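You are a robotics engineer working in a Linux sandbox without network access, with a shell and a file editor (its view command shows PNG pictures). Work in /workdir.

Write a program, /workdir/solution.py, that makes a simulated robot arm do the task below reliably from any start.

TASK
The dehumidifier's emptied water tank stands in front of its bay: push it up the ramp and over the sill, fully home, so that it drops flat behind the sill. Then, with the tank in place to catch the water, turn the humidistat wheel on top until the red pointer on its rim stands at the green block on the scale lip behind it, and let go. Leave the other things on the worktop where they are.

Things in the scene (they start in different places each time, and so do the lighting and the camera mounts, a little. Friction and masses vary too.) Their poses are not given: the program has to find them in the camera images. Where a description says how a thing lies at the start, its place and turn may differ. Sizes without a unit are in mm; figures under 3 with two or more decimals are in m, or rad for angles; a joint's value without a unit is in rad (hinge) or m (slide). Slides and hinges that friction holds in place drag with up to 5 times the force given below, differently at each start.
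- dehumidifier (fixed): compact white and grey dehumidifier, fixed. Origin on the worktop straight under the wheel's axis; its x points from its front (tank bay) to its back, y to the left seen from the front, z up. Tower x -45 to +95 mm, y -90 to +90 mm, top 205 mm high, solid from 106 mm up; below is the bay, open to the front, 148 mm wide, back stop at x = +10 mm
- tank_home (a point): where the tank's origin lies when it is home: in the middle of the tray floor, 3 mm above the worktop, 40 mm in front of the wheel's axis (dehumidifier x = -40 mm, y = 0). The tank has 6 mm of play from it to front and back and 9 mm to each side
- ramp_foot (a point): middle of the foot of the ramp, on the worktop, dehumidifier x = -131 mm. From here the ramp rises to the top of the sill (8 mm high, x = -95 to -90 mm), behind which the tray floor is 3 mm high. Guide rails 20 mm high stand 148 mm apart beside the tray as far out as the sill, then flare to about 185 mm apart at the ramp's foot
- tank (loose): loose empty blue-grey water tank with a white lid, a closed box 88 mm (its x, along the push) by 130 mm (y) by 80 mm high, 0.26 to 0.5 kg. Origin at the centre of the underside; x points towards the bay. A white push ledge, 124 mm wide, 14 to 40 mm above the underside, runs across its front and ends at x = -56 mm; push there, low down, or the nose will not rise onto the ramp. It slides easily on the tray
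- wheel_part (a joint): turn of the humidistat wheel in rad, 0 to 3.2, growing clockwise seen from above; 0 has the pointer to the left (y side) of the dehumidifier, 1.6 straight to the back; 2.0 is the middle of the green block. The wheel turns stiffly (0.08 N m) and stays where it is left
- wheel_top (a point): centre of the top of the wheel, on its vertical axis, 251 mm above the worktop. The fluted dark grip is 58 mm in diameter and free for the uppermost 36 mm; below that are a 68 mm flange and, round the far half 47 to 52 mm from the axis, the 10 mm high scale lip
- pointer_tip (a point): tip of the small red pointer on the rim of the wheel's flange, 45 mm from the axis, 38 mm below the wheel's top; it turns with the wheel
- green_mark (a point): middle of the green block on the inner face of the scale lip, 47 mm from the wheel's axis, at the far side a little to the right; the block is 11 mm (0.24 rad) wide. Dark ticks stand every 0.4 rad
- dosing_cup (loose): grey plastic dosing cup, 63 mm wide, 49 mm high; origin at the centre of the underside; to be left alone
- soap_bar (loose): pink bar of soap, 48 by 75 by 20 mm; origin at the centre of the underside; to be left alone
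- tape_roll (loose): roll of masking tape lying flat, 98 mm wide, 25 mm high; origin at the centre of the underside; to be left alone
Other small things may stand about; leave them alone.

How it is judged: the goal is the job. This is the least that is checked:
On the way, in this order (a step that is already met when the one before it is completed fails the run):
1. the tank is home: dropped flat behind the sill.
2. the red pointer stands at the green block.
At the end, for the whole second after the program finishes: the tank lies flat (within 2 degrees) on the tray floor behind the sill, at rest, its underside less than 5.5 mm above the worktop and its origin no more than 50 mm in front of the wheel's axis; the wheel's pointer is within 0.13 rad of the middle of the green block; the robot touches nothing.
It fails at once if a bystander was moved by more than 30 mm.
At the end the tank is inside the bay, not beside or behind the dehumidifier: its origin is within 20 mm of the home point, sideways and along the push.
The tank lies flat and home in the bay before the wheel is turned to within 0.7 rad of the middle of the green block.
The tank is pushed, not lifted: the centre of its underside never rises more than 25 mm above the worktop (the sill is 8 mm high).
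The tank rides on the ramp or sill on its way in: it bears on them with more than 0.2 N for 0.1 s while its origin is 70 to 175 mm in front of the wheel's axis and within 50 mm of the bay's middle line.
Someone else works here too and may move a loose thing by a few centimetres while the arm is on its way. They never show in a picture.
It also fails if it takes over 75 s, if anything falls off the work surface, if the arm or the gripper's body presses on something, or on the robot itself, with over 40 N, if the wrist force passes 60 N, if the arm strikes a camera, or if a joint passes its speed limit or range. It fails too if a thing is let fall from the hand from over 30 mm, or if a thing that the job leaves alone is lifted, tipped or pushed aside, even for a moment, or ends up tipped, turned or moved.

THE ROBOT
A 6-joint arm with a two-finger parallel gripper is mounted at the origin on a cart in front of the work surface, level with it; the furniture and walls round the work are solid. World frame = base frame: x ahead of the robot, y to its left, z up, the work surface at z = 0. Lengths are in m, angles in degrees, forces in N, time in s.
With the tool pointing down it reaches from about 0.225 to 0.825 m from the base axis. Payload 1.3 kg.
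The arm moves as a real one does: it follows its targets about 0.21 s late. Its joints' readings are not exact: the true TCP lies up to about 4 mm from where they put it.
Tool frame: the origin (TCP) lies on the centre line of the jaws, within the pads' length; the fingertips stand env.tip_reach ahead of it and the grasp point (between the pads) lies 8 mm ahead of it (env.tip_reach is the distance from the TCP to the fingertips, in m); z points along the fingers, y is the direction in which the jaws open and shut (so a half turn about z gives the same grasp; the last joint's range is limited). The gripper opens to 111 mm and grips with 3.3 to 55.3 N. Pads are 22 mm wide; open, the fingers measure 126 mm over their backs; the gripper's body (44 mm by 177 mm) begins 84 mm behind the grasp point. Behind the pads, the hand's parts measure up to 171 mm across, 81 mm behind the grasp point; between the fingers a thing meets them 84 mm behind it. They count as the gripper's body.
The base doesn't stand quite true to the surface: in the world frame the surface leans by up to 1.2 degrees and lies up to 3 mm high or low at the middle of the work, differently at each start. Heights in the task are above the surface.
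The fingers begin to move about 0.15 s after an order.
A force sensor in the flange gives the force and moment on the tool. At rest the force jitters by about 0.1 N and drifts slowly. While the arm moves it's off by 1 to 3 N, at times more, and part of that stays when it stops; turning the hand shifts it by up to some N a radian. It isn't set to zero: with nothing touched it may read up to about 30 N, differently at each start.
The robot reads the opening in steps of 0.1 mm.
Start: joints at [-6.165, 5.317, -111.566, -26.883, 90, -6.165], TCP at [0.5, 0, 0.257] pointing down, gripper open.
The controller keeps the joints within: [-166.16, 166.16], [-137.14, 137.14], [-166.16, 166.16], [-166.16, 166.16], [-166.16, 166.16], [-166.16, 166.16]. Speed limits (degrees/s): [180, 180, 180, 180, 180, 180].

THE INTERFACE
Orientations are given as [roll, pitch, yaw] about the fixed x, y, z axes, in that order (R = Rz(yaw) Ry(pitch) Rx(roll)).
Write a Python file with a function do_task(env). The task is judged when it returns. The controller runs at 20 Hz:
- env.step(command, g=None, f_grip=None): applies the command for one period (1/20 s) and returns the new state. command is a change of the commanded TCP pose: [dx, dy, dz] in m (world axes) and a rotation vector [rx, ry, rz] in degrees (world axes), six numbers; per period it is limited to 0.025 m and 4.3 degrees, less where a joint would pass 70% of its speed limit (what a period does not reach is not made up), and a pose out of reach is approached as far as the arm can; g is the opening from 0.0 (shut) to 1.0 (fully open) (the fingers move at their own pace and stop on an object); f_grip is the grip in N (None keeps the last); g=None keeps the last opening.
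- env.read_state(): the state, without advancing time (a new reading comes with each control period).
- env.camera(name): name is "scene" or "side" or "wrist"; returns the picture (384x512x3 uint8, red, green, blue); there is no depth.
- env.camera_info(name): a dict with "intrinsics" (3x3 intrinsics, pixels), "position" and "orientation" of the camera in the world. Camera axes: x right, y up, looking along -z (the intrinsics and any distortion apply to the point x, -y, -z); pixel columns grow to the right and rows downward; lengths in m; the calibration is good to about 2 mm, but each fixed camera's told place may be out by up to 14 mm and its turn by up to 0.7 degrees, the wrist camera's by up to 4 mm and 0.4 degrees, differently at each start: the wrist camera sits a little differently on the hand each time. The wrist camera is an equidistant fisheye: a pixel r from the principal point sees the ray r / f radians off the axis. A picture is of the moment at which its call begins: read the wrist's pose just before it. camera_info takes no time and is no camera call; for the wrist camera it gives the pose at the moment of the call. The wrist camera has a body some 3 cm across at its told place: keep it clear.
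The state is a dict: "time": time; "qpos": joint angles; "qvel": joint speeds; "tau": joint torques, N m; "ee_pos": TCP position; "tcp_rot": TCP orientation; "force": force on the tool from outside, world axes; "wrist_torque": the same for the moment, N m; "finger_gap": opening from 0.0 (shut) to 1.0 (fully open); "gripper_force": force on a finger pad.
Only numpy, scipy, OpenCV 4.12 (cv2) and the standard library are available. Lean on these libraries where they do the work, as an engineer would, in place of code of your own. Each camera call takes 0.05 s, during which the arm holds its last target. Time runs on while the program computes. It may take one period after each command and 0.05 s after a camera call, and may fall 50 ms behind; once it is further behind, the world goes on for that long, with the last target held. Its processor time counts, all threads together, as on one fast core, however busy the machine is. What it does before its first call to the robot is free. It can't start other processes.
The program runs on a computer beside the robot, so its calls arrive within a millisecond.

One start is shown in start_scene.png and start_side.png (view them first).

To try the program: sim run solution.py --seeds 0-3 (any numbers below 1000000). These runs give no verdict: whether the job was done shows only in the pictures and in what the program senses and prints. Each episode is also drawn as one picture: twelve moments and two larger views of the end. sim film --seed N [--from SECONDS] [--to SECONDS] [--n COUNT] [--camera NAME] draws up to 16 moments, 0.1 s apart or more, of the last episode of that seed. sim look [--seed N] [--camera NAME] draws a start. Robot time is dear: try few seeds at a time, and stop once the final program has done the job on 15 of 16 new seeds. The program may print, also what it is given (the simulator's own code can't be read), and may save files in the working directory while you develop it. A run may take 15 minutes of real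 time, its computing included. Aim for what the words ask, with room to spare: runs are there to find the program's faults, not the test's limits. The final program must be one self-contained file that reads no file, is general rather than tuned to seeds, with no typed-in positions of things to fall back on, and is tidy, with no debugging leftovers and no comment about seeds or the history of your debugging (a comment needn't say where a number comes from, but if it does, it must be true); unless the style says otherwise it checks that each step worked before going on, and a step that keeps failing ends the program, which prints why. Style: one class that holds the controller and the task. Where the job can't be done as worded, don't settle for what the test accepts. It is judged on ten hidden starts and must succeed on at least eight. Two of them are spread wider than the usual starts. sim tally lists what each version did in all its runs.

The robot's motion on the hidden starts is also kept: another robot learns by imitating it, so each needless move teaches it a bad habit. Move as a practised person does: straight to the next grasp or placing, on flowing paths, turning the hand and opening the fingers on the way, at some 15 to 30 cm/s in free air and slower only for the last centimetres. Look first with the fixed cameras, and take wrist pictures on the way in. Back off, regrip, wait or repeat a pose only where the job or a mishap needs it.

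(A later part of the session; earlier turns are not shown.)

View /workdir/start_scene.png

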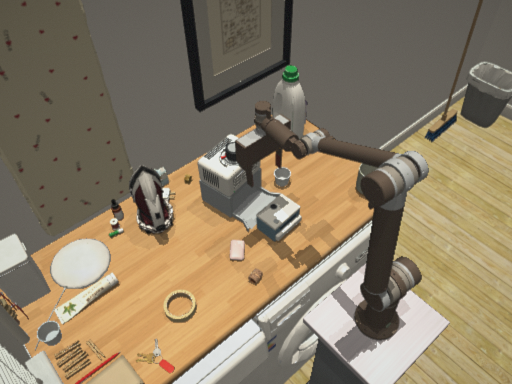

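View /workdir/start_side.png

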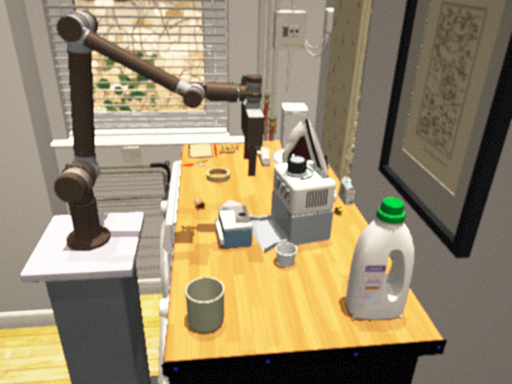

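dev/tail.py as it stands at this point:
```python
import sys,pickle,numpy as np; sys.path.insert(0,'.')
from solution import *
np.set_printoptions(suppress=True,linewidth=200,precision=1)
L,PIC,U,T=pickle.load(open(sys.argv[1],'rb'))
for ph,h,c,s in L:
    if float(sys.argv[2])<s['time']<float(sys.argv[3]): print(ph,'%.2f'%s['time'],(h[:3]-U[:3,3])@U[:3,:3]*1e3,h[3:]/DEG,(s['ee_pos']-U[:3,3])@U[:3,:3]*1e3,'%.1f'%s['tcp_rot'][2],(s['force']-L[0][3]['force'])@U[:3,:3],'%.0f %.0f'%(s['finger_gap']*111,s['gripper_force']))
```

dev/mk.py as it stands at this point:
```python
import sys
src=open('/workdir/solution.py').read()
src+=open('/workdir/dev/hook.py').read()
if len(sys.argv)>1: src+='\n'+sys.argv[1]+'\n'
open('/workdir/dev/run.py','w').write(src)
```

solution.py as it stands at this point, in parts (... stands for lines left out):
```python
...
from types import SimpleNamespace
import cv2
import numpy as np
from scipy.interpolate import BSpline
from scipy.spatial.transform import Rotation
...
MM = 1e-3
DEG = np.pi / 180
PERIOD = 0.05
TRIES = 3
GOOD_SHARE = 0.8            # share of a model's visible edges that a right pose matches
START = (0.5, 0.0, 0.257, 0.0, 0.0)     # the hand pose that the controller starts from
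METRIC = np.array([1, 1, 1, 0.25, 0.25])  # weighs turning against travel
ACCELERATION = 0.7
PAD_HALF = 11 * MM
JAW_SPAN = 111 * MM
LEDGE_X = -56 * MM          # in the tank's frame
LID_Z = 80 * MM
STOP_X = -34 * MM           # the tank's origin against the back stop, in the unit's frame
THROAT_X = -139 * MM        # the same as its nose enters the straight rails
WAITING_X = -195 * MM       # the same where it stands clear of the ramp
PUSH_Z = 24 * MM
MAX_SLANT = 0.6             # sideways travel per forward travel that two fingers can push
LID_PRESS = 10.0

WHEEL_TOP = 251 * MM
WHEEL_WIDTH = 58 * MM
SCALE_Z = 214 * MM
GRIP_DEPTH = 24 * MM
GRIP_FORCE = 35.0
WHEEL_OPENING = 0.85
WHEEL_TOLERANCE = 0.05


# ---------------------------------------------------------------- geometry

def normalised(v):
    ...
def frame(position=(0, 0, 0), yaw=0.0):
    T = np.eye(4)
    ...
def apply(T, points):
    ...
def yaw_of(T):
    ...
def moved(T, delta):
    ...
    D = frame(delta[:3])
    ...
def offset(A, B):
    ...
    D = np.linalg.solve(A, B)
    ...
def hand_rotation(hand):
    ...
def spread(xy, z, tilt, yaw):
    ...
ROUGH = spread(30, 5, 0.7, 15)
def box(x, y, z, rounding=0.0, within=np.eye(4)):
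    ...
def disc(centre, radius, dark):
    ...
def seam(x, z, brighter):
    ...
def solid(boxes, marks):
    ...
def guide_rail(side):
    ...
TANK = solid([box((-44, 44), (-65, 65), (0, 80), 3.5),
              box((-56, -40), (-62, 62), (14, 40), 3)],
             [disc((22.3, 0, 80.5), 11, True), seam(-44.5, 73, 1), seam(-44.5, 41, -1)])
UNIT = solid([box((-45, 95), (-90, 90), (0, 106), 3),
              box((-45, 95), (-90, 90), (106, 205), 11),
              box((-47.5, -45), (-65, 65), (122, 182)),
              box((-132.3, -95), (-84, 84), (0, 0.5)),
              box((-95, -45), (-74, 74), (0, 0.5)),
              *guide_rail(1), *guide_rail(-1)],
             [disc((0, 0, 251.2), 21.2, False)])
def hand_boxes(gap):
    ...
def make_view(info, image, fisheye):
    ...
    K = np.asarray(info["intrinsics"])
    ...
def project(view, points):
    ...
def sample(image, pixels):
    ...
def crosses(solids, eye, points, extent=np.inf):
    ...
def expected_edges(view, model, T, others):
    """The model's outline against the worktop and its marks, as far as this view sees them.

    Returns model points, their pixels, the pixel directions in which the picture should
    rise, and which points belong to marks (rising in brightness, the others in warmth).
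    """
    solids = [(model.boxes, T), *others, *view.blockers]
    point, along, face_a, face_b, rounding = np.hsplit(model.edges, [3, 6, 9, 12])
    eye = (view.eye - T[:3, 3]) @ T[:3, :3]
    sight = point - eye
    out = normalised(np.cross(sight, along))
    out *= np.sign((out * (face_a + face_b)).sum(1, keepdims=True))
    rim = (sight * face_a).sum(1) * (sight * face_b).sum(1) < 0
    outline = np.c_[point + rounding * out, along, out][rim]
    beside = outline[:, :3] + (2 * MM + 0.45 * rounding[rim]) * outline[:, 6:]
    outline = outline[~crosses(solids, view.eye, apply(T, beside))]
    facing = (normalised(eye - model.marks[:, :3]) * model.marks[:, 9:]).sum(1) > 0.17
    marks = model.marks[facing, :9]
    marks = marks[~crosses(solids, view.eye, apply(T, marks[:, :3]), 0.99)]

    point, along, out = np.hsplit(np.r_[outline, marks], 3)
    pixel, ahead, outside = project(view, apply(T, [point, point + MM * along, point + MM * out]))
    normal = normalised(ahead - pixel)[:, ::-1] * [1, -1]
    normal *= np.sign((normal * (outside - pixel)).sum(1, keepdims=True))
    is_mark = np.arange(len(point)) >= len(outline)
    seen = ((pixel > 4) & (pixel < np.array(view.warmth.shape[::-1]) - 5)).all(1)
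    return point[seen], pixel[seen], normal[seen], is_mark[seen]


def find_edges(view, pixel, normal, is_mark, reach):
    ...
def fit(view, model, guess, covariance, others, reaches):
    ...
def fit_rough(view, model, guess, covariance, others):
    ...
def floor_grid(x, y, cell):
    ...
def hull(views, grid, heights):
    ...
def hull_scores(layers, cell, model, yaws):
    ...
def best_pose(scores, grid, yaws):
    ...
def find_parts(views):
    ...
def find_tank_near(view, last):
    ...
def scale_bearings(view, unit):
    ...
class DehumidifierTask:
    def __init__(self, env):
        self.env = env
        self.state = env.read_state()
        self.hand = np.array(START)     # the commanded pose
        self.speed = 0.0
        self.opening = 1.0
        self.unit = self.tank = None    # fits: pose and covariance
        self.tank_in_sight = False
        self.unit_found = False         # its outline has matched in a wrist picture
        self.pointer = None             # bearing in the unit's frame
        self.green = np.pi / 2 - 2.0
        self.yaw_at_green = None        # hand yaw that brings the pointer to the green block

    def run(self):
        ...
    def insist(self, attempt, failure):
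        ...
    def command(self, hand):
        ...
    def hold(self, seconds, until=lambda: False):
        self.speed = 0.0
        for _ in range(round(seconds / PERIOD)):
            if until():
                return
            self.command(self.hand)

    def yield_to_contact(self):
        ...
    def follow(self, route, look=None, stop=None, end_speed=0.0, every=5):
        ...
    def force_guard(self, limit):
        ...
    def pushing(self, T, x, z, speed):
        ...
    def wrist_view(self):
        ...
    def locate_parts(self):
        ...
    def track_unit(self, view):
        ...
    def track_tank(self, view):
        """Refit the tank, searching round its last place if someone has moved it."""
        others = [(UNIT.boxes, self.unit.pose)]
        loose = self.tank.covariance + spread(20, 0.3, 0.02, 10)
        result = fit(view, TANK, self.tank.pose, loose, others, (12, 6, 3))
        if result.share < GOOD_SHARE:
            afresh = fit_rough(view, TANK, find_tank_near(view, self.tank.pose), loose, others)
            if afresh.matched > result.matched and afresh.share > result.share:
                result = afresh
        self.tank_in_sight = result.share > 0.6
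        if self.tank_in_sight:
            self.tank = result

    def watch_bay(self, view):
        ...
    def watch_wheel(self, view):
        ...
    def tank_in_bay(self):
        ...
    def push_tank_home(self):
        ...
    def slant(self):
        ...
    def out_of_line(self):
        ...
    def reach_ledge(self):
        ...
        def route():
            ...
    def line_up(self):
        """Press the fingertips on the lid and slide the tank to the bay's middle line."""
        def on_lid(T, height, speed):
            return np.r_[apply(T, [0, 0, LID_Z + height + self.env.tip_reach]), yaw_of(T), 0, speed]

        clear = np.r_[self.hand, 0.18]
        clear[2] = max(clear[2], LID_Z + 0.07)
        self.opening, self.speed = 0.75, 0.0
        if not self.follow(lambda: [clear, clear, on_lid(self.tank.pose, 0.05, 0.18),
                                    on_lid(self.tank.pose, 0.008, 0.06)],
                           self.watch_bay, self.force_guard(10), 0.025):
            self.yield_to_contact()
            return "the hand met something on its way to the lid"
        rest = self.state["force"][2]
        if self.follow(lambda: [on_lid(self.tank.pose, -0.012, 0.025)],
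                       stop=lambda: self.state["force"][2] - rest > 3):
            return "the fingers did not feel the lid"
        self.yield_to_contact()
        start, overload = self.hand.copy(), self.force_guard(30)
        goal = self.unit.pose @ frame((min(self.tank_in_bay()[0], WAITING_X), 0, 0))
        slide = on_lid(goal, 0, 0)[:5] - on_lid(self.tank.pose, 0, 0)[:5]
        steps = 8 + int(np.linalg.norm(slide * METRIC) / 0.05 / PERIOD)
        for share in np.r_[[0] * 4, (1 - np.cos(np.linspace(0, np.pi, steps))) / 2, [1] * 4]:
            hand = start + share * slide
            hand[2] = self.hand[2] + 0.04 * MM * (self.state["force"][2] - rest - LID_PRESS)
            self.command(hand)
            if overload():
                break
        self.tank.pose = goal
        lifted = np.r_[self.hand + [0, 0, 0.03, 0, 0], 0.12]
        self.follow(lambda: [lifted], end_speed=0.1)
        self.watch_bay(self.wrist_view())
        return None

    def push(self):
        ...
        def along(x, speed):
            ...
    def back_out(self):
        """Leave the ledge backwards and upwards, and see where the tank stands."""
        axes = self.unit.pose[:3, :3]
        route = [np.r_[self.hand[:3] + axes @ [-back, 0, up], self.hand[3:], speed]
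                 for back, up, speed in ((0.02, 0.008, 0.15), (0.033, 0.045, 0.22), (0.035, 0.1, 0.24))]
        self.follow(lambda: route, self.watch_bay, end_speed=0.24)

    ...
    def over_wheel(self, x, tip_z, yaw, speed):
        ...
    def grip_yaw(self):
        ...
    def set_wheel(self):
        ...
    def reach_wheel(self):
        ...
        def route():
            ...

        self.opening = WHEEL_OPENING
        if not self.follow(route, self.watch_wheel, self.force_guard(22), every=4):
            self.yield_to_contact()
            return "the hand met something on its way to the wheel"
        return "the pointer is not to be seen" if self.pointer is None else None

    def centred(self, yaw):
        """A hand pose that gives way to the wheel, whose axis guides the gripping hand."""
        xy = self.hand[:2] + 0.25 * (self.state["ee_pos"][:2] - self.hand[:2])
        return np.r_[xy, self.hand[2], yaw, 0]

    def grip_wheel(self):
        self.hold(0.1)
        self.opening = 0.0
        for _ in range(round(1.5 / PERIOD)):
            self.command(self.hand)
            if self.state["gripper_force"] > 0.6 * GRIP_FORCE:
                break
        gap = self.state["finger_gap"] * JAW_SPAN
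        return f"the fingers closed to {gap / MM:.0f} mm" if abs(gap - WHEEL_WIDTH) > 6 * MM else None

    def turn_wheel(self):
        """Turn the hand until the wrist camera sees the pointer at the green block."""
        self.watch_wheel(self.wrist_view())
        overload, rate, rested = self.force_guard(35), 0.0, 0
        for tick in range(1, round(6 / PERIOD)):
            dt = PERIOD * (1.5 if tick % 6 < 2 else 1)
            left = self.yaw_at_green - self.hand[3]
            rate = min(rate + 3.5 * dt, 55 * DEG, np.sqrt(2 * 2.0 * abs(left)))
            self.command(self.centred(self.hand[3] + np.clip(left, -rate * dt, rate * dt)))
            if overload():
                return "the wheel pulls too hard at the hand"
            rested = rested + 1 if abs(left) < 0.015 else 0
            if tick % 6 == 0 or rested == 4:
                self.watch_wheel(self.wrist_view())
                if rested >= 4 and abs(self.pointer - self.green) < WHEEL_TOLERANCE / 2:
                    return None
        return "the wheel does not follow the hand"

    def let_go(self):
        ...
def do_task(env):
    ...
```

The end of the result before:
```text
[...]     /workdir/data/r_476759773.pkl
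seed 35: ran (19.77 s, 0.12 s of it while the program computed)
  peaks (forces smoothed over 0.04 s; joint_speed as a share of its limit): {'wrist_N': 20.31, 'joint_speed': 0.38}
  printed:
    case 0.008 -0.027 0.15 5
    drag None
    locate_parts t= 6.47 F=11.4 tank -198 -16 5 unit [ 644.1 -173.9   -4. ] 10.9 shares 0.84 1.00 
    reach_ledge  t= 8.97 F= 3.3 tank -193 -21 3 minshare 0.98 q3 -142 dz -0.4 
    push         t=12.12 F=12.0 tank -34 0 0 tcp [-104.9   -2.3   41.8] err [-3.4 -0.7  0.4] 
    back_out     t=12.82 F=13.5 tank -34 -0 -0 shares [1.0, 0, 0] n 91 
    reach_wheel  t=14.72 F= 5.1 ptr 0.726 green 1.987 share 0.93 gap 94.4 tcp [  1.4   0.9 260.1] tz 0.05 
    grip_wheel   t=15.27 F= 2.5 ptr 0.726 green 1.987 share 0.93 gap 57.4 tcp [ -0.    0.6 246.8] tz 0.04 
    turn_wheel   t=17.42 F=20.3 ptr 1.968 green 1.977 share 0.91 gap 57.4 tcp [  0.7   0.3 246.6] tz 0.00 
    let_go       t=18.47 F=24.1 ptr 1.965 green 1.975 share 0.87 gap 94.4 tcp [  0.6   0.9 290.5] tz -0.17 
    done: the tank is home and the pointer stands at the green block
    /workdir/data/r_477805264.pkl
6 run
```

```bash
cd /workdir; python3 dev/tail.py data/r_477805264.pkl 14.6 17.8;  python3 dev/tail.py data/r_472324667.pkl 13.8 14.7; python3 dev/tail.py data/r_477330964.pkl 9 11.3; cat > dev/home.py <<'E'
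import pickle,numpy as np,cv2,glob,sys; sys.path.insert(0,'.')
from solution import *
o=[]
for f in sorted(glob.glob(sys.argv[1]))[:4]:
  L,PIC,U,T=pickle.load(open(f,'rb'))
  i=[k for k,p in enumerate(PIC) if p[0]=='back_out'][0]; row=[]
  for p in PIC[i:i+3]:
    class E:
      read_state=lambda s:p[2]; camera_info=lambda s,n:p[3]; camera=lambda s,n:p[4]
    v=DehumidifierTask(E()).wrist_view()
    T=U@frame((-.034,0,.003)); U2=fit(v,UNIT,U,spread(5,3,.3,1),[(TANK.boxes,T)],(10,5,3)).pose; T=U2@frame((-.034,0,.003))
    r=fit(v,TANK,T,spread(20,1,.3,10),[(UNIT.boxes,U2)],(12,6,3)); print(r.matched,r.share,(offset(U2,r.pose)*1e3).round())
    im=cv2.resize((255*(p[4][...,::-1]/255)**.7).astype(np.uint8)[:290,70:420],None,fx=1.9,fy=1.9)
    pt,px,n,m=expected_edges(v,TANK,T,[(UNIT.boxes,U2)])
    if len(pt):
      e,ok=find_edges(v,px,n,m,3)
      for q,g in zip(px-[70,0],ok&(abs(e)<2)): cv2.circle(im,tuple(int(round(x)) for x in q*1.9+.45),2,(0,255,0) if g else (0,0,255),-1)
    row.append(im)
  o.append(np.hstack(row))
cv2.imwrite('m.png',np.vstack(o))
E
python3 dev/home.py 'data/r_*.pkl'
```

View /workdir/m.png

```text
reach_wheel 14.62 [  0.4  -4.3 253.1] [46.  0.] [  2.1  -2.7 271.7] 46.0 [1.8 0.6 1.5] 94 0
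reach_wheel 14.67 [  0.3  -4.4 247.8] [46.  0.] [  2.   -3.3 265.9] 46.0 [1.4 1.1 0.8] 94 0
reach_wheel 14.72 [  0.2  -4.5 247.1] [46.  0.] [  1.5  -3.7 260.2] 46.0 [ 1.6  1.6 -0.4] 94 0
grip_wheel 14.77 [  0.2  -4.5 246. ] [46.  0.] [  1.1  -3.9 255.7] 46.0 [ 1.7  0.6 -0.5] 94 0
grip_wheel 14.82 [  0.2  -4.5 246. ] [46.  0.] [  1.1  -4.  252.8] 46.0 [ 1.4 -0.3 -0.3] 94 0
grip_wheel 14.87 [  0.2  -4.5 246. ] [46.  0.] [  1.   -4.1 250.9] 46.0 [2.1 0.2 0.1] 94 0
grip_wheel 14.92 [  0.2  -4.5 246. ] [46.  0.] [  0.8  -4.3 249.6] 46.0 [1.8 0.2 0.8] 94 0
grip_wheel 14.97 [  0.2  -4.5 246. ] [46.  0.] [  0.7  -4.3 248.7] 46.0 [1.9 0.3 0.1] 94 0
grip_wheel 15.02 [  0.2  -4.5 246. ] [46.  0.] [  0.7  -4.3 248.1] 46.0 [1.7 0.2 0.8] 91 0
grip_wheel 15.07 [  0.2  -4.5 246. ] [46.  0.] [  0.6  -4.5 247.7] 46.0 [1.4 0.2 0.6] 85 0
grip_wheel 15.12 [  0.2  -4.5 246. ] [46.  0.] [  0.5  -4.5 247.4] 46.0 [1.5 0.6 0.7] 77 0
grip_wheel 15.17 [  0.2  -4.5 246. ] [46.  0.] [  0.5  -4.4 247.2] 46.0 [1.5 0.2 0.5] 69 0
grip_wheel 15.22 [  0.2  -4.5 246. ] [46.  0.] [  0.4  -4.5 247.1] 46.0 [1.6 0.3 0.7] 61 0
grip_wheel 15.27 [  0.2  -4.5 246. ] [46.  0.] [  0.1  -4.  246.9] 46.2 [-0.3  1.8  1.2] 57 35
turn_wheel 15.37 [  0.2  -4.5 246. ] [46.  0.] [  0.1  -4.  246.9] 46.2 [-1.9  2.6  3.6] 57 35
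turn_wheel 15.42 [  0.2  -4.4 246. ] [44.9  0. ] [  0.1  -4.  246.9] 46.2 [-1.5  2.4  3.5] 57 35
turn_wheel 15.47 [  0.1  -4.3 246. ] [43.6  0. ] [  0.1  -4.  246.9] 46.2 [-1.   2.1  3.1] 57 35
turn_wheel 15.52 [  0.1  -4.2 246. ] [41.9  0. ] [  0.1  -3.9 246.9] 45.6 [-1.4  2.   2.8] 57 35
turn_wheel 15.57 [  0.1  -4.1 246. ] [39.6  0. ] [  0.   -3.9 246.9] 44.5 [-0.9  2.7  3.3] 57 35
turn_wheel 15.62 [  0.1  -4.1 246. ] [36.9  0. ] [ -0.   -3.8 246.9] 43.1 [-2.1  3.   4.2] 57 35
turn_wheel 15.72 [  0.1  -4.  246. ] [32.8  0. ] [ -0.1  -3.6 246.9] 39.1 [-4.   3.   5.2] 57 35
turn_wheel 15.77 [  0.1  -4.  246. ] [28.6  0. ] [ -0.2  -3.5 246.9] 37.0 [-4.1  3.6  5.5] 57 35
turn_wheel 15.82 [  0.   -3.9 246. ] [25.9  0. ] [ -0.2  -3.4 246.8] 34.6 [-4.4  4.2  5.9] 57 35
turn_wheel 15.87 [ -0.   -3.8 246. ] [23.1  0. ] [ -0.3  -3.2 246.8] 32.0 [-5.7  4.4  7.8] 57 35
turn_wheel 15.92 [ -0.1  -3.7 246. ] [20.4  0. ] [ -0.3  -3.1 246.8] 29.4 [-5.6  4.4  8.1] 57 35
turn_wheel 15.97 [ -0.1  -3.6 246. ] [17.6  0. ] [ -0.3  -2.9 246.8] 26.7 [-6.2  4.5  7.9] 57 35
turn_wheel 16.07 [ -0.2  -3.5 246. ] [13.5  0. ] [ -0.4  -2.6 246.8] 21.1 [-8.8  5.5  8.8] 57 35
turn_wheel 16.12 [ -0.2  -3.3 246. ] [9.4 0. ] [ -0.4  -2.4 246.8] 18.5 [-9.4  5.6  9.9] 57 35
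turn_wheel 16.17 [ -0.3  -3.1 246. ] [6.6 0. ] [ -0.4  -2.3 246.8] 15.8 [-10.4   6.5  10. ] 57 35
turn_wheel 16.22 [ -0.3  -3.  246. ] [3.9 0. ] [ -0.4  -2.1 246.7] 13.1 [-10.6   7.2  10.1] 57 35
turn_wheel 16.27 [ -0.3  -2.8 246. ] [1.1 0. ] [ -0.4  -1.9 246.8] 10.3 [-11.8   7.7  11.5] 57 35
turn_wheel 16.32 [ -0.4  -2.6 246. ] [-1.6  0. ] [ -0.4  -1.7 246.7] 7.6 [-11.7   8.   11.8] 57 35
turn_wheel 16.42 [ -0.4  -2.5 246. ] [-5.7  0. ] [ -0.3  -1.4 246.7] 1.9 [-12.8   7.1  12.8] 57 35
turn_wheel 16.47 [ -0.4  -2.3 246. ] [-9.9  0. ] [ -0.3  -1.3 246.7] -0.7 [-13.2   7.1  12.5] 57 35
turn_wheel 16.52 [ -0.4  -2.1 246. ] [-12.6   0. ] [ -0.3  -1.1 246.7] -3.4 [-13.1   7.4  12.8] 57 35
turn_wheel 16.57 [ -0.4  -1.9 246. ] [-15.4   0. ] [ -0.2  -0.9 246.7] -6.1 [-14.    8.4  13.7] 57 35
turn_wheel 16.62 [ -0.3  -1.7 246. ] [-17.9   0. ] [ -0.2  -0.8 246.7] -8.9 [-12.9   7.2  13.4] 57 35
turn_wheel 16.67 [ -0.3  -1.5 246. ] [-20.1   0. ] [ -0.1  -0.6 246.7] -11.6 [-13.3   7.7  12.8] 57 35
turn_wheel 16.77 [ -0.3  -1.3 246. ] [-23.   0.] [  0.1  -0.3 246.7] -16.5 [-15.    7.   14.1] 57 35
turn_wheel 16.82 [ -0.2  -1.1 246. ] [-25.   0.] [  0.1  -0.2 246.7] -18.6 [-13.9   7.1  14.2] 57 35
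turn_wheel 16.87 [ -0.2  -0.9 246. ] [-25.8   0. ] [  0.2  -0.1 246.7] -20.4 [-14.1   7.2  12.9] 57 35
turn_wheel 16.92 [ -0.1  -0.8 246. ] [-26.1   0. ] [  0.2  -0.  246.7] -21.9 [-14.1   7.5  13.5] 57 35
turn_wheel 16.97 [ -0.   -0.6 246. ] [-26.1   0. ] [  0.3   0.  246.7] -23.0 [-14.7   7.3  13.6] 57 35
turn_wheel 17.02 [  0.   -0.5 246. ] [-26.1   0. ] [  0.3   0.1 246.7] -23.9 [-14.3   6.9  13. ] 57 35
turn_wheel 17.12 [  0.1  -0.3 246. ] [-26.1   0. ] [  0.3   0.1 246.7] -24.8 [-14.6   7.2  13.5] 57 35
turn_wheel 17.17 [  0.1  -0.2 246. ] [-25.7   0. ] [  0.3   0.2 246.7] -25.0 [-14.9   6.9  13.5] 57 35
turn_wheel 17.22 [  0.2  -0.2 246. ] [-25.7   0. ] [  0.3   0.2 246.7] -25.1 [-14.5   6.9  13.5] 57 35
turn_wheel 17.27 [  0.2  -0.1 246. ] [-25.7   0. ] [  0.4   0.2 246.7] -25.1 [-14.7   6.8  13.4] 57 35
turn_wheel 17.32 [  0.3  -0.  246. ] [-25.7   0. ] [  0.3   0.1 246.7] -25.1 [-14.5   6.6  13.5] 57 35
turn_wheel 17.37 [  0.3   0.  246. ] [-25.7   0. ] [  0.3   0.2 246.7] -25.2 [-14.6   6.5  13.6] 57 35
let_go 17.47 [  0.3   0.  246. ] [-25.7   0. ] [  0.4   0.2 246.7] -25.2 [-14.5   6.6  13.4] 57 35
let_go 17.52 [  0.3   0.  246. ] [-25.7   0. ] [  0.4   0.2 246.6] -25.2 [-14.4   6.4  13.3] 57 35
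let_go 17.57 [  0.3   0.  246. ] [-25.7   0. ] [  0.4   0.2 246.7] -25.2 [-14.5   6.4  13.6] 57 35
let_go 17.62 [  0.3   0.  246. ] [-25.7   0. ] [  1.7  -1.6 244.7] -26.3 [ 3.9 -2.7  1.3] 61 0
let_go 17.67 [  0.3   0.  246. ] [-25.7   0. ] [ -0.7  -0.9 242.4] -26.0 [-2.8  0.9 -1.7] 67 0
let_go 17.72 [  0.3   0.  246. ] [-25.7   0. ] [ -0.6  -2.2 244.3] -26.0 [-2.2  0.2 -0.1] 75 0
let_go 17.77 [  0.3   0.  246. ] [-25.7   0. ] [ -0.2  -2.6 244.4] -26.0 [ 0.2 -0.5  1.4] 82 0
reach_wheel 13.82 [  3.4   0.6 247.6] [33.4  0. ] [  4.5   1.  262. ] 33.3 [-0.7  0.4 -0.6] 94 0
grip_wheel 13.88 [  3.3   0.6 246.5] [33.4  0. ] [  4.1   1.  257.1] 33.3 [-1.5  0.5 -0.2] 94 0
grip_wheel 13.93 [  3.3   0.6 246.5] [33.4  0. ] [  4.    0.9 253.9] 33.4 [-1.9 -0.1  0.2] 94 0
grip_wheel 13.97 [  3.3   0.6 246.5] [33.4  0. ] [  4.    0.8 251.8] 33.4 [-2.1  1.3  0.4] 94 0
grip_wheel 14.03 [  3.3   0.6 246.5] [33.4  0. ] [  3.9   0.8 250.3] 33.4 [-2.2  0.9  0.4] 94 0
grip_wheel 14.07 [  3.3   0.6 246.5] [33.4  0. ] [  3.9   0.8 249.4] 33.4 [-2.1  0.7  0.3] 94 0
grip_wheel 14.12 [  3.3   0.6 246.5] [33.4  0. ] [  3.8   0.8 248.7] 33.4 [-1.9  0.9  0.2] 91 0
grip_wheel 14.18 [  3.3   0.6 246.5] [33.4  0. ] [  3.7   0.8 248.3] 33.4 [-2.2  0.8  0.5] 85 0
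grip_wheel 14.22 [  3.3   0.6 246.5] [33.4  0. ] [  3.7   0.7 248. ] 33.4 [-2.2  0.7  0.5] 77 0
grip_wheel 14.28 [  3.3   0.6 246.5] [33.4  0. ] [  3.6   0.7 247.7] 33.4 [-1.5  0.8  0.6] 69 0
grip_wheel 14.32 [  3.3   0.6 246.5] [33.4  0. ] [  3.2   1.6 247.4] 33.6 [-6.3  2.5  2.3] 61 2
grip_wheel 14.38 [  3.3   0.6 246.5] [33.4  0. ] [  2.5   3.3 247.3] 33.6 [-13.6   3.9   9.4] 57 35
turn_wheel 14.47 [  3.3   0.6 246.5] [33.4  0. ] [  2.5   3.3 247.2] 33.6 [-13.2   3.4   8.7] 57 35
turn_wheel 14.53 [  3.1   1.3 246.5] [32.3  0. ] [  2.5   3.3 247.2] 33.6 [-13.5   4.4   8.6] 57 35
turn_wheel 14.57 [  3.    1.8 246.5] [31.  0.] [  2.5   3.3 247.3] 33.3 [-12.6   2.8   8.1] 57 35
turn_wheel 14.62 [  2.8   2.2 246.5] [29.3  0. ] [  2.5   3.3 247.3] 32.6 [-12.    4.    8.8] 57 35
turn_wheel 14.68 [  2.7   2.5 246.5] [27.  0.] [  2.5   3.3 247.3] 31.6 [-11.7   2.1   8.3] 57 35
line_up 9.03 [-197.   -37.2  105.1] [-12.9   0. ] [-198.2  -38.6  109.8] -13.1 [-0.7  0.5 -1.6] 83 0
line_up 9.07 [-197.1  -37.2  103.9] [-12.9   0. ] [-197.4  -38.4  108.7] -13.1 [-0.3  0.3 -0.7] 83 0
line_up 9.12 [-197.2  -37.2  102.6] [-12.9   0. ] [-196.7  -38.2  107.8] -13.0 [-0.3  0.5 -1. ] 83 0
line_up 9.18 [-197.3  -37.1  101.4] [-12.9   0. ] [-196.1  -38.2  106.8] -13.0 [-1.   1.5 -1.6] 83 0
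line_up 9.22 [-197.4  -37.1  100.1] [-12.9   0. ] [-195.4  -38.2  106. ] -13.0 [-0.8  0.8 -1.7] 83 0
line_up 9.28 [-197.4  -37.1   98.9] [-12.9   0. ] [-194.7  -38.2  105.1] -12.9 [-0.9  0.9 -1.3] 83 0
line_up 9.32 [-197.5  -37.1   97.7] [-12.9   0. ] [-194.5  -38.2  104.1] -12.9 [-0.8  0.5 -1.5] 83 0
line_up 9.38 [-197.6  -37.1   96.4] [-12.9   0. ] [-194.5  -38.1  103. ] -13.2 [-1.   1.   1.7] 83 2
line_up 9.43 [-197.7  -37.1   95.2] [-12.8   0. ] [-193.9  -38.3  102.8] -13.8 [-2.3  1.4  6.7] 83 4
line_up 9.47 [-194.5  -38.1  103. ] [-12.8   0. ] [-193.7  -38.3  102.8] -13.6 [-3.6  1.6  8.6] 83 5
line_up 9.53 [-194.5  -38.1  102.9] [-12.8   0. ] [-193.7  -38.3  102.8] -13.6 [-3.   1.8  8.9] 83 5
line_up 9.57 [-194.5  -38.1  102.9] [-12.8   0. ] [-193.6  -38.3  102.8] -13.6 [-1.8  1.5  8.7] 83 5
line_up 9.62 [-194.5  -38.1  102.9] [-12.8   0. ] [-193.6  -38.3  102.8] -13.6 [-2.3  1.8  9.7] 83 5
line_up 9.68 [-194.5  -38.1  103. ] [-12.8   0. ] [-193.6  -38.3  102.8] -13.6 [-2.8  2.  10. ] 83 6
line_up 9.72 [-194.5  -38.1  103. ] [-12.8   0. ] [-193.5  -38.3  102.7] -13.6 [-3.1  2.  10.3] 83 6
line_up 9.78 [-194.5  -38.   103.1] [-12.8   0. ] [-193.5  -38.3  102.8] -13.6 [-3.7  2.  10.5] 83 6
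line_up 9.82 [-194.6  -37.5  103.2] [-12.7   0. ] [-193.5  -38.3  102.7] -13.6 [-3.2  1.8 10. ] 83 6
line_up 9.88 [-194.6  -36.8  103.2] [-12.6   0. ] [-193.5  -38.3  102.8] -13.6 [-2.3  0.9  8.5] 83 5
line_up 9.93 [-194.6  -35.8  103.3] [-12.5   0. ] [-193.5  -38.3  102.8] -13.6 [-1.9  1.6  8. ] 83 5
line_up 9.97 [-194.6  -34.5  103.3] [-12.3   0. ] [-193.6  -38.3  102.8] -13.5 [-1.6  0.3  7. ] 83 4
line_up 10.03 [-194.6  -33.   103.3] [-12.   0.] [-193.5  -38.2  102.8] -13.4 [-1.2 -1.   6. ] 83 4
line_up 10.07 [-194.6  -31.2  103.3] [-11.7   0. ] [-193.5  -37.7  102.8] -13.2 [-0.8 -2.   5.6] 83 3
line_up 10.12 [-194.6  -29.3  103.2] [-11.4   0. ] [-193.4  -36.6  102.8] -13.0 [-0.7 -1.7  4.9] 83 3
line_up 10.18 [-194.6  -27.3  103.1] [-11.1   0. ] [-193.2  -35.3  102.8] -12.8 [-0.6 -1.4  3.9] 83 3
line_up 10.22 [-194.6  -25.1  102.9] [-10.7   0. ] [-193.   -33.7  102.8] -12.5 [-0.9 -1.1  3.6] 83 3
line_up 10.28 [-194.7  -22.8  102.8] [-10.4   0. ] [-192.8  -32.   102.8] -12.2 [-0.4 -1.1  3.2] 83 3
line_up 10.32 [-194.7  -20.5  102.6] [-10.   0.] [-192.5  -30.   102.8] -11.8 [-0.6 -1.5  2.5] 83 2
line_up 10.38 [-194.7  -18.3  102.4] [-9.6  0. ] [-192.4  -27.7  102.8] -11.4 [-0.2 -0.9  1.6] 83 2
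line_up 10.43 [-194.7  -16.   102.2] [-9.2  0. ] [-192.6  -25.2  102.7] -10.9 [-0.8 -0.8  2.2] 83 2
line_up 10.47 [-194.7  -13.8  101.9] [-8.9  0. ] [-192.9  -22.7  102.7] -10.4 [-0.6 -1.7  3.1] 83 2
line_up 10.53 [-194.7  -11.8  101.7] [-8.6  0. ] [-193.2  -20.2  102.7] -10.0 [-0.7 -1.3  2.6] 83 3
line_up 10.57 [-194.8   -9.9  101.4] [-8.2  0. ] [-193.5  -17.9  102.7] -9.6 [-0.3 -2.1  4.6] 83 3
line_up 10.62 [-194.8   -8.1  101.2] [-8.  0.] [-193.7  -15.6  102.7] -9.2 [ 0.1 -2.5  4.4] 83 3
line_up 10.68 [-194.8   -6.6  101.1] [-7.7  0. ] [-193.8  -13.6  102.7] -8.8 [ 0.3 -1.4  4.4] 83 3
line_up 10.72 [-194.8   -5.3  100.9] [-7.5  0. ] [-193.8  -11.8  102.6] -8.5 [ 0.3 -1.9  4.4] 83 3
line_up 10.78 [-194.8   -4.3  100.8] [-7.3  0. ] [-193.7  -10.2  102.6] -8.3 [-0.1 -1.9  5.3] 83 3
line_up 10.82 [-194.8   -3.6  100.6] [-7.2  0. ] [-193.6   -8.7  102.7] -8.0 [-0.6 -2.   5.6] 83 4
line_up 10.88 [-194.8   -3.1  100.5] [-7.2  0. ] [-193.5   -7.5  102.6] -7.8 [-0.7 -2.6  6. ] 83 4
line_up 10.93 [-194.8   -3.   100.4] [-7.1  0. ] [-193.5   -6.5  102.6] -7.7 [-0.6 -2.1  5.8] 83 4
line_up 10.97 [-194.8   -3.   100.3] [-7.1  0. ] [-193.4   -5.8  102.6] -7.6 [-0.8 -1.9  5.4] 83 4
line_up 11.03 [-194.8   -3.   100.2] [-7.1  0. ] [-193.4   -5.3  102.7] -7.5 [-0.8 -1.9  5.5] 83 4
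line_up 11.07 [-194.8   -3.   100.1] [-7.1  0. ] [-193.4   -5.   102.7] -7.4 [-0.8 -2.2  5.5] 83 4
line_up 11.12 [-194.8   -3.   100. ] [-7.1  0. ] [-193.3   -4.8  102.7] -7.4 [-0.8 -2.   5.5] 83 4
line_up 11.18 [-194.8   -3.   101.7] [-7.1  0. ] [-193.3   -4.7  102.6] -7.4 [-0.7 -2.   5.6] 83 4
line_up 11.22 [-194.8   -3.   105.2] [-7.1  0. ] [-193.4   -4.4  102.7] -7.3 [ 0.2 -2.1  3.2] 83 2
line_up 11.28 [-194.9   -3.   110.5] [-7.1  0. ] [-194.7   -3.4  102.8] -6.3 [ 0.4 -2.2  0.8] 83 2
0 0.0 [-34.  -0.   3.  -0.  -0.  -0.]
16 0.9411764705882353 [-33.   0.   3.  -0.   0.  -1.]
14 1.0 [-34.   0.   3.  -0.   0.  -1.]
0 0.0 [-34.   0.   3.   0.   0.  -0.]
0 0.0 [-34.  -0.   3.  -0.   0.  -0.]
12 0.8571428571428571 [-34.   0.   3.  -0.   0.  -8.]
0 0.0 [-34.  -0.   3.   0.  -0.  -0.]
15 1.0 [-34.   0.   3.  -0.   0.   1.]
19 1.0 [-34.   0.   3.  -0.   0.   4.]
0 0.0 [-34.  -0.   3.   0.   0.  -0.]
16 0.9411764705882353 [-34.   2.   3.  -0.   0.  -3.]
13 0.9285714285714286 [-34.   3.   3.  -0.   0.  -0.]
```

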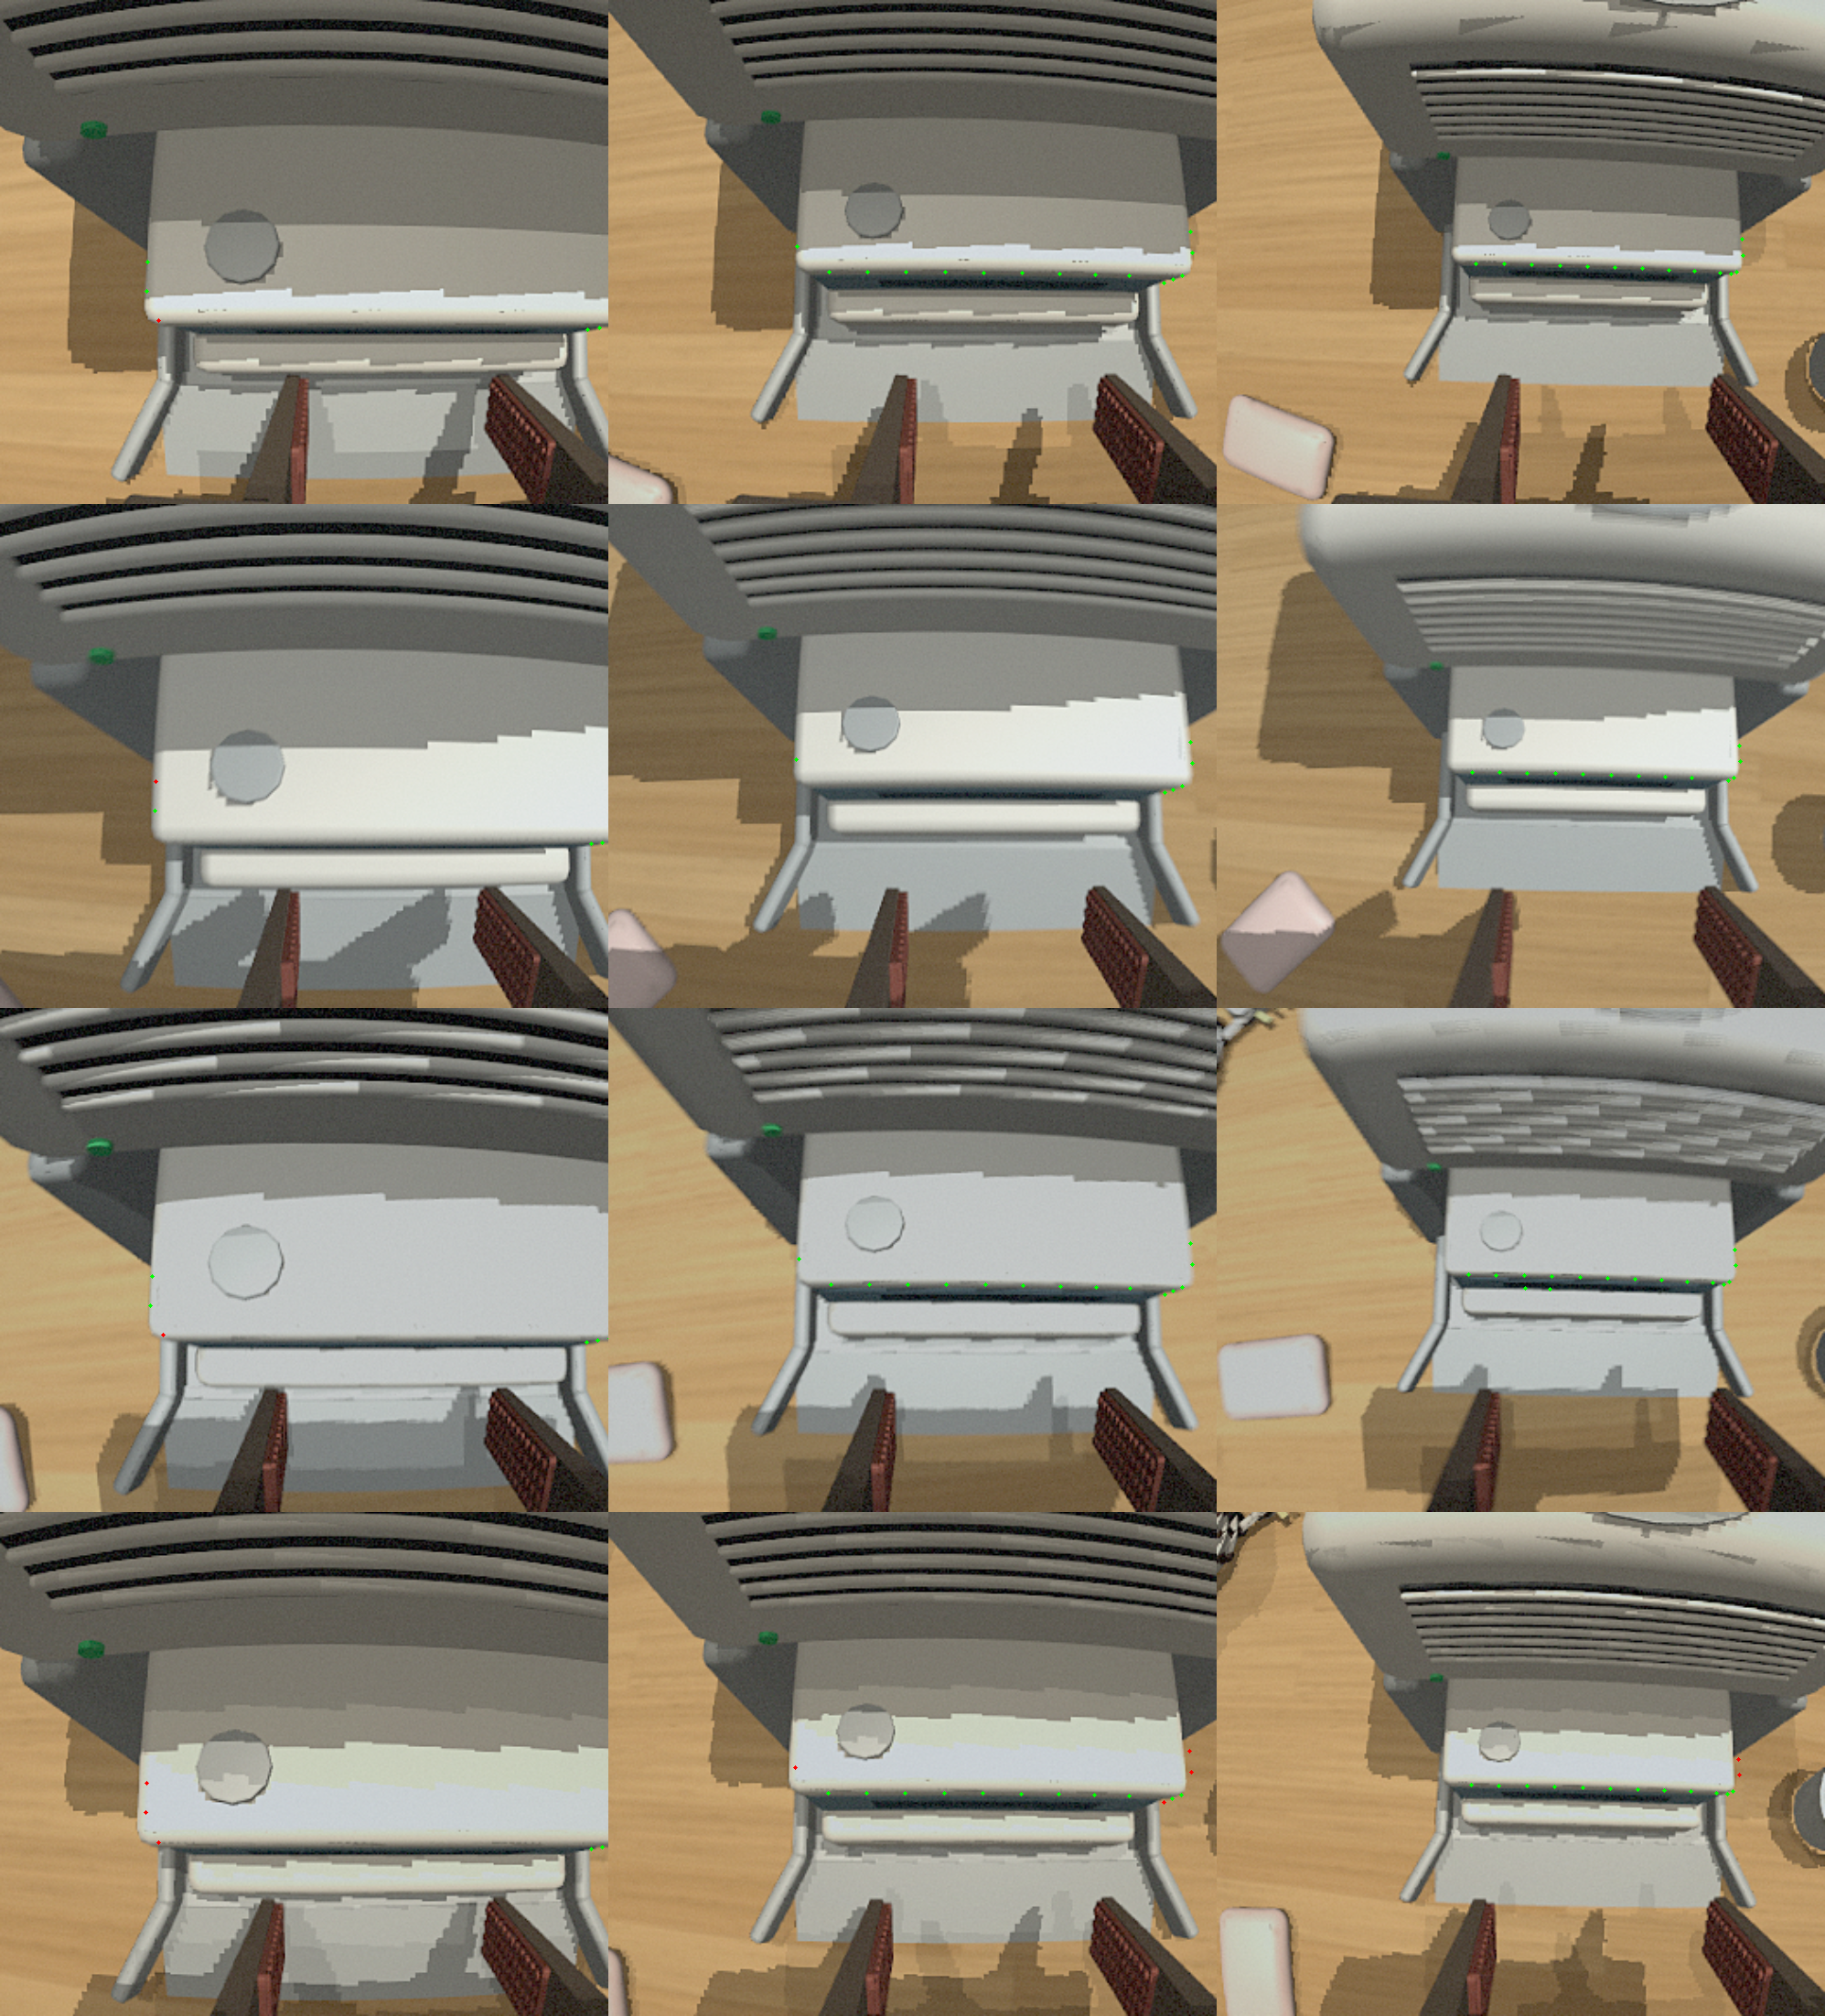

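```bash
cd /workdir; python3 - <<'E'
s=open('solution.py').read()
def rep(a,b):
    global s
    assert s.count(a)==1,a
    s=s.replace(a,b)
def between(a,b,new):
    global s
    i=s.index(a); j=s.index(b,i); s=s[:i]+new+s[j:]
rep("solids = [(model.boxes, T), *others, *view.blockers]","solids = [*others, *view.blockers]")
rep("outline[~crosses(solids, view.eye","outline[~crosses([(model.boxes, T), *solids], view.eye")
rep(".sum(1) > 0.17",".sum(1) > 0.12")
rep("apply(T, marks[:, :3]), 0.99)","apply(T, marks[:, :3]), 1)")
rep("if afresh.matched > result.matched and","if afresh.matched > max(result.matched, 25) and")
rep("self.opening, self.speed = 0.75, 0.0","self.opening, self.speed = 0.35, 0.0")
rep("LID_PRESS = 10.0","LID_PRESS = 13.0")
rep("""            return "the fingers did not feel the lid"
        self.yield_to_contact()
        start,""","""            return "the fingers did not feel the lid"
        start,""")
rep("0.04 * MM * (self.state","0.08 * MM * (self.state")
rep("self.follow(lambda: [lifted], end_speed=0.1)","self.speed = 0.0\n        self.follow(lambda: [lifted], end_speed=0.1)")
rep("self.follow(lambda: route, self.watch_bay, end_speed=0.24)","self.follow(lambda: route, self.watch_bay, end_speed=0.24, every=6)")
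between("    def centred(","        self.opening = 0.0",'''    def giving_way(self, yaw):
        """The hand pose at this yaw, yielding to what the fixed wheel does to the gripping hand."""
        force = self.state["force"] - self.free_force
        return np.r_[self.hand[:3] + 0.04 * MM * (force - np.clip(force, -3, 3)), yaw, 0]

    def grip_wheel(self):
        self.free_force = self.state["force"].copy()
''')
rep("self.centred(","self.giving_way(")
rep("        self.opening = 1.0\n","        self.opening = 1.0\n        self.free_force = None          # the force reading just before the wheel is gripped\n")
rep("GRIP_FORCE = 35.0","GRIP_FORCE = 30.0")
open('solution.py','w').write(s)
E
python3 dev/home.py 'data/r_*.pkl'; mv data/r_* data/old; rmdir data/case*; sed -i 's/^CASES=.*/CASES=[(-.035,0,0,6),(-.005,.05,.15,5),(.008,-.04,-.1,3)]/' dev/dist.py; python3 dev/mk.py "$(cat dev/dist.py)"; sim run dev/run.py --seeds 35-37 | grep -v drawn
```

```text
0 0.0 [-34.  -0.   3.  -0.  -0.  -0.]
26 0.9629629629629629 [-34.   0.   3.  -0.   1.   0.]
24 1.0 [-34.   1.   3.  -0.   0.   2.]
0 0.0 [-34.   0.   3.   0.   0.  -0.]
26 0.9629629629629629 [-34.   1.   3.  -0.   0.   2.]
24 0.96 [-34.   1.   3.  -0.   0.   4.]
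0 0.0 [-34.  -0.   3.   0.  -0.  -0.]
26 1.0 [-34.   0.   3.  -0.   1.   3.]
24 1.0 [-34.   0.   3.  -0.   0.   3.]
0 0.0 [-34.  -0.   3.   0.   0.  -0.]
27 0.9642857142857143 [-34.   2.   3.  -0.   0.   1.]
24 1.0 [-34.   3.   3.  -0.   0.   2.]
seed 35: ran (20.92 s, 0.17 s of it while the program computed)
  peaks (forces smoothed over 0.04 s; joint_speed as a share of its limit): {'wrist_N': 16.45, 'joint_speed': 0.37}
  printed:
    case -0.035 0 0 6
    drag None
    locate_parts t= 6.92 F=16.2 tank -198 -16 5 unit [ 644.1 -173.9   -4. ] 10.9 shares 0.84 1.00 
    reach_ledge  t= 9.47 F= 3.0 tank -221 -9 12 minshare 0.97 q3 -142 dz -0.1 
    push         t=13.32 F=11.8 tank -34 -0 0 tcp [-104.4   -2.5   41.6] err [-3.7 -0.8  0.2] 
    back_out     t=14.02 F=14.1 tank -34 -0 -0 shares [0.97, 0, 0.92] n 24 
    reach_wheel  t=15.92 F= 7.6 ptr 0.725 green 1.987 share 0.87 gap 94.4 tcp [  1.6   1.1 259.9] tz 0.06 
    grip_wheel   t=16.37 F= 3.1 ptr 0.725 green 1.987 share 0.87 gap 57.4 tcp [  0.2   0.8 247.2] tz 0.04 
    turn_wheel   t=18.52 F=15.5 ptr 1.966 green 1.977 share 0.91 gap 57.4 tcp [  0.4   0.  247.2] tz 0.02 
    let_go       t=19.57 F= 8.2 ptr 1.963 green 1.973 share 0.88 gap 94.4 tcp [ -5.1  -2.1 295. ] tz -0.16 
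    done: the tank is home and the pointer stands at the green block
    /workdir/data/r_486910846.pkl
seed 36: ran (23.16 s, 0.11 s of it while the program computed)
  peaks (forces smoothed over 0.04 s; joint_speed as a share of its limit): {'wrist_N': 16.96, 'joint_speed': 0.39}
  printed:
    case 0.008 -0.04 -0.1 3
    drag None
    locate_parts t= 6.61 F=17.3 tank -192 -1 5 unit [ 661.  -174.8   -0.7] -2.8 shares 0.97 1.00 
    reach_ledge  t= 7.66 F= 2.4 tank -185 -28 3 minshare 1.00 q3 -135 dz -2.1 
    line_up      t=11.16 F=15.6 tank -194 -0 2  
    reach_ledge  t=12.56 F= 3.6 tank -194 -1 2 minshare 0.94 q3 -149 dz -0.8 JUMP t=8.86 z=123 [-8.3 26.3 -0.9] 
    push         t=15.46 F= 8.1 tank -35 -0 -0 tcp [-108.3   -0.4   42.1] err [-3.6  0.2  0.4] 
    back_out     t=16.16 F=10.8 tank -34 1 -0 shares [1.0, 0.88, 0.96] n 26 
    reach_wheel  t=18.06 F= 4.1 ptr 0.273 green 1.981 share 0.91 gap 94.4 tcp [  1.3   0.3 261.5] tz 0.03 
    grip_wheel   t=18.51 F= 8.0 ptr 0.273 green 1.981 share 0.91 gap 57.4 tcp [  0.1   1.5 247.2] tz 0.05 
    turn_wheel   t=20.81 F= 7.4 ptr 1.946 green 1.966 share 0.98 gap 57.4 tcp [  1.6  -0.1 247.6] tz 0.24 
    let_go       t=21.86 F= 8.4 ptr 1.956 green 1.966 share 0.88 gap 94.4 tcp [ -4.2  -4.  295.3] tz 0.15 
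    done: the tank is home and the pointer stands at the green block
    /workdir/data/r_487785934.pkl
seed 37: ran (24.56 s, 0.11 s of it while the program computed)
  peaks (forces smoothed over 0.04 s; joint_speed as a share of its limit): {'wrist_N': 18.81, 'joint_speed': 0.4}
  printed:
    case -0.005 0.05 0.15 5
    drag None
    locate_parts t= 6.26 F=16.7 tank -196 -0 -6 unit [664.9  31.2  -1.9] 4.7 shares 1.00 1.00 
    reach_ledge  t= 7.81 F= 2.8 tank -199 49 8 minshare 1.00 q3 -152 dz -0.9 
    line_up      t=12.21 F=21.0 tank -201 12 3  
    reach_ledge  t=13.61 F= 3.3 tank -201 12 3 minshare 0.98 q3 -153 dz -0.7 JUMP t=9.31 z=126 [ -1.7 -36.3  -4.3] 
    push         t=16.81 F= 7.7 tank -34 -0 0 tcp [-106.3   -0.4   43.2] err [-2.6 -0.3  3. ] 
    back_out     t=17.51 F= 9.8 tank -34 3 -0 shares [1.0, 0, 0.96] n 26 
    reach_wheel  t=19.41 F= 4.7 ptr 0.223 green 1.982 share 1.00 gap 94.4 tcp [  1.5  -0.2 260.5] tz 0.00 
    grip_wheel   t=19.86 F= 2.2 ptr 0.223 green 1.982 share 1.00 gap 57.4 tcp [  0.8  -0.8 247.5] tz 0.04 
    turn_wheel   t=22.21 F= 8.8 ptr 1.939 green 1.962 share 0.95 gap 57.4 tcp [ -0.5  -1.  247.8] tz -0.17 
    let_go       t=23.26 F= 4.5 ptr 1.957 green 1.963 share 0.82 gap 94.4 tcp [ -0.1  -2.1 289.9] tz -0.59 
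    done: the tank is home and the pointer stands at the green block
    /workdir/data/r_487519387.pkl
3 run
```

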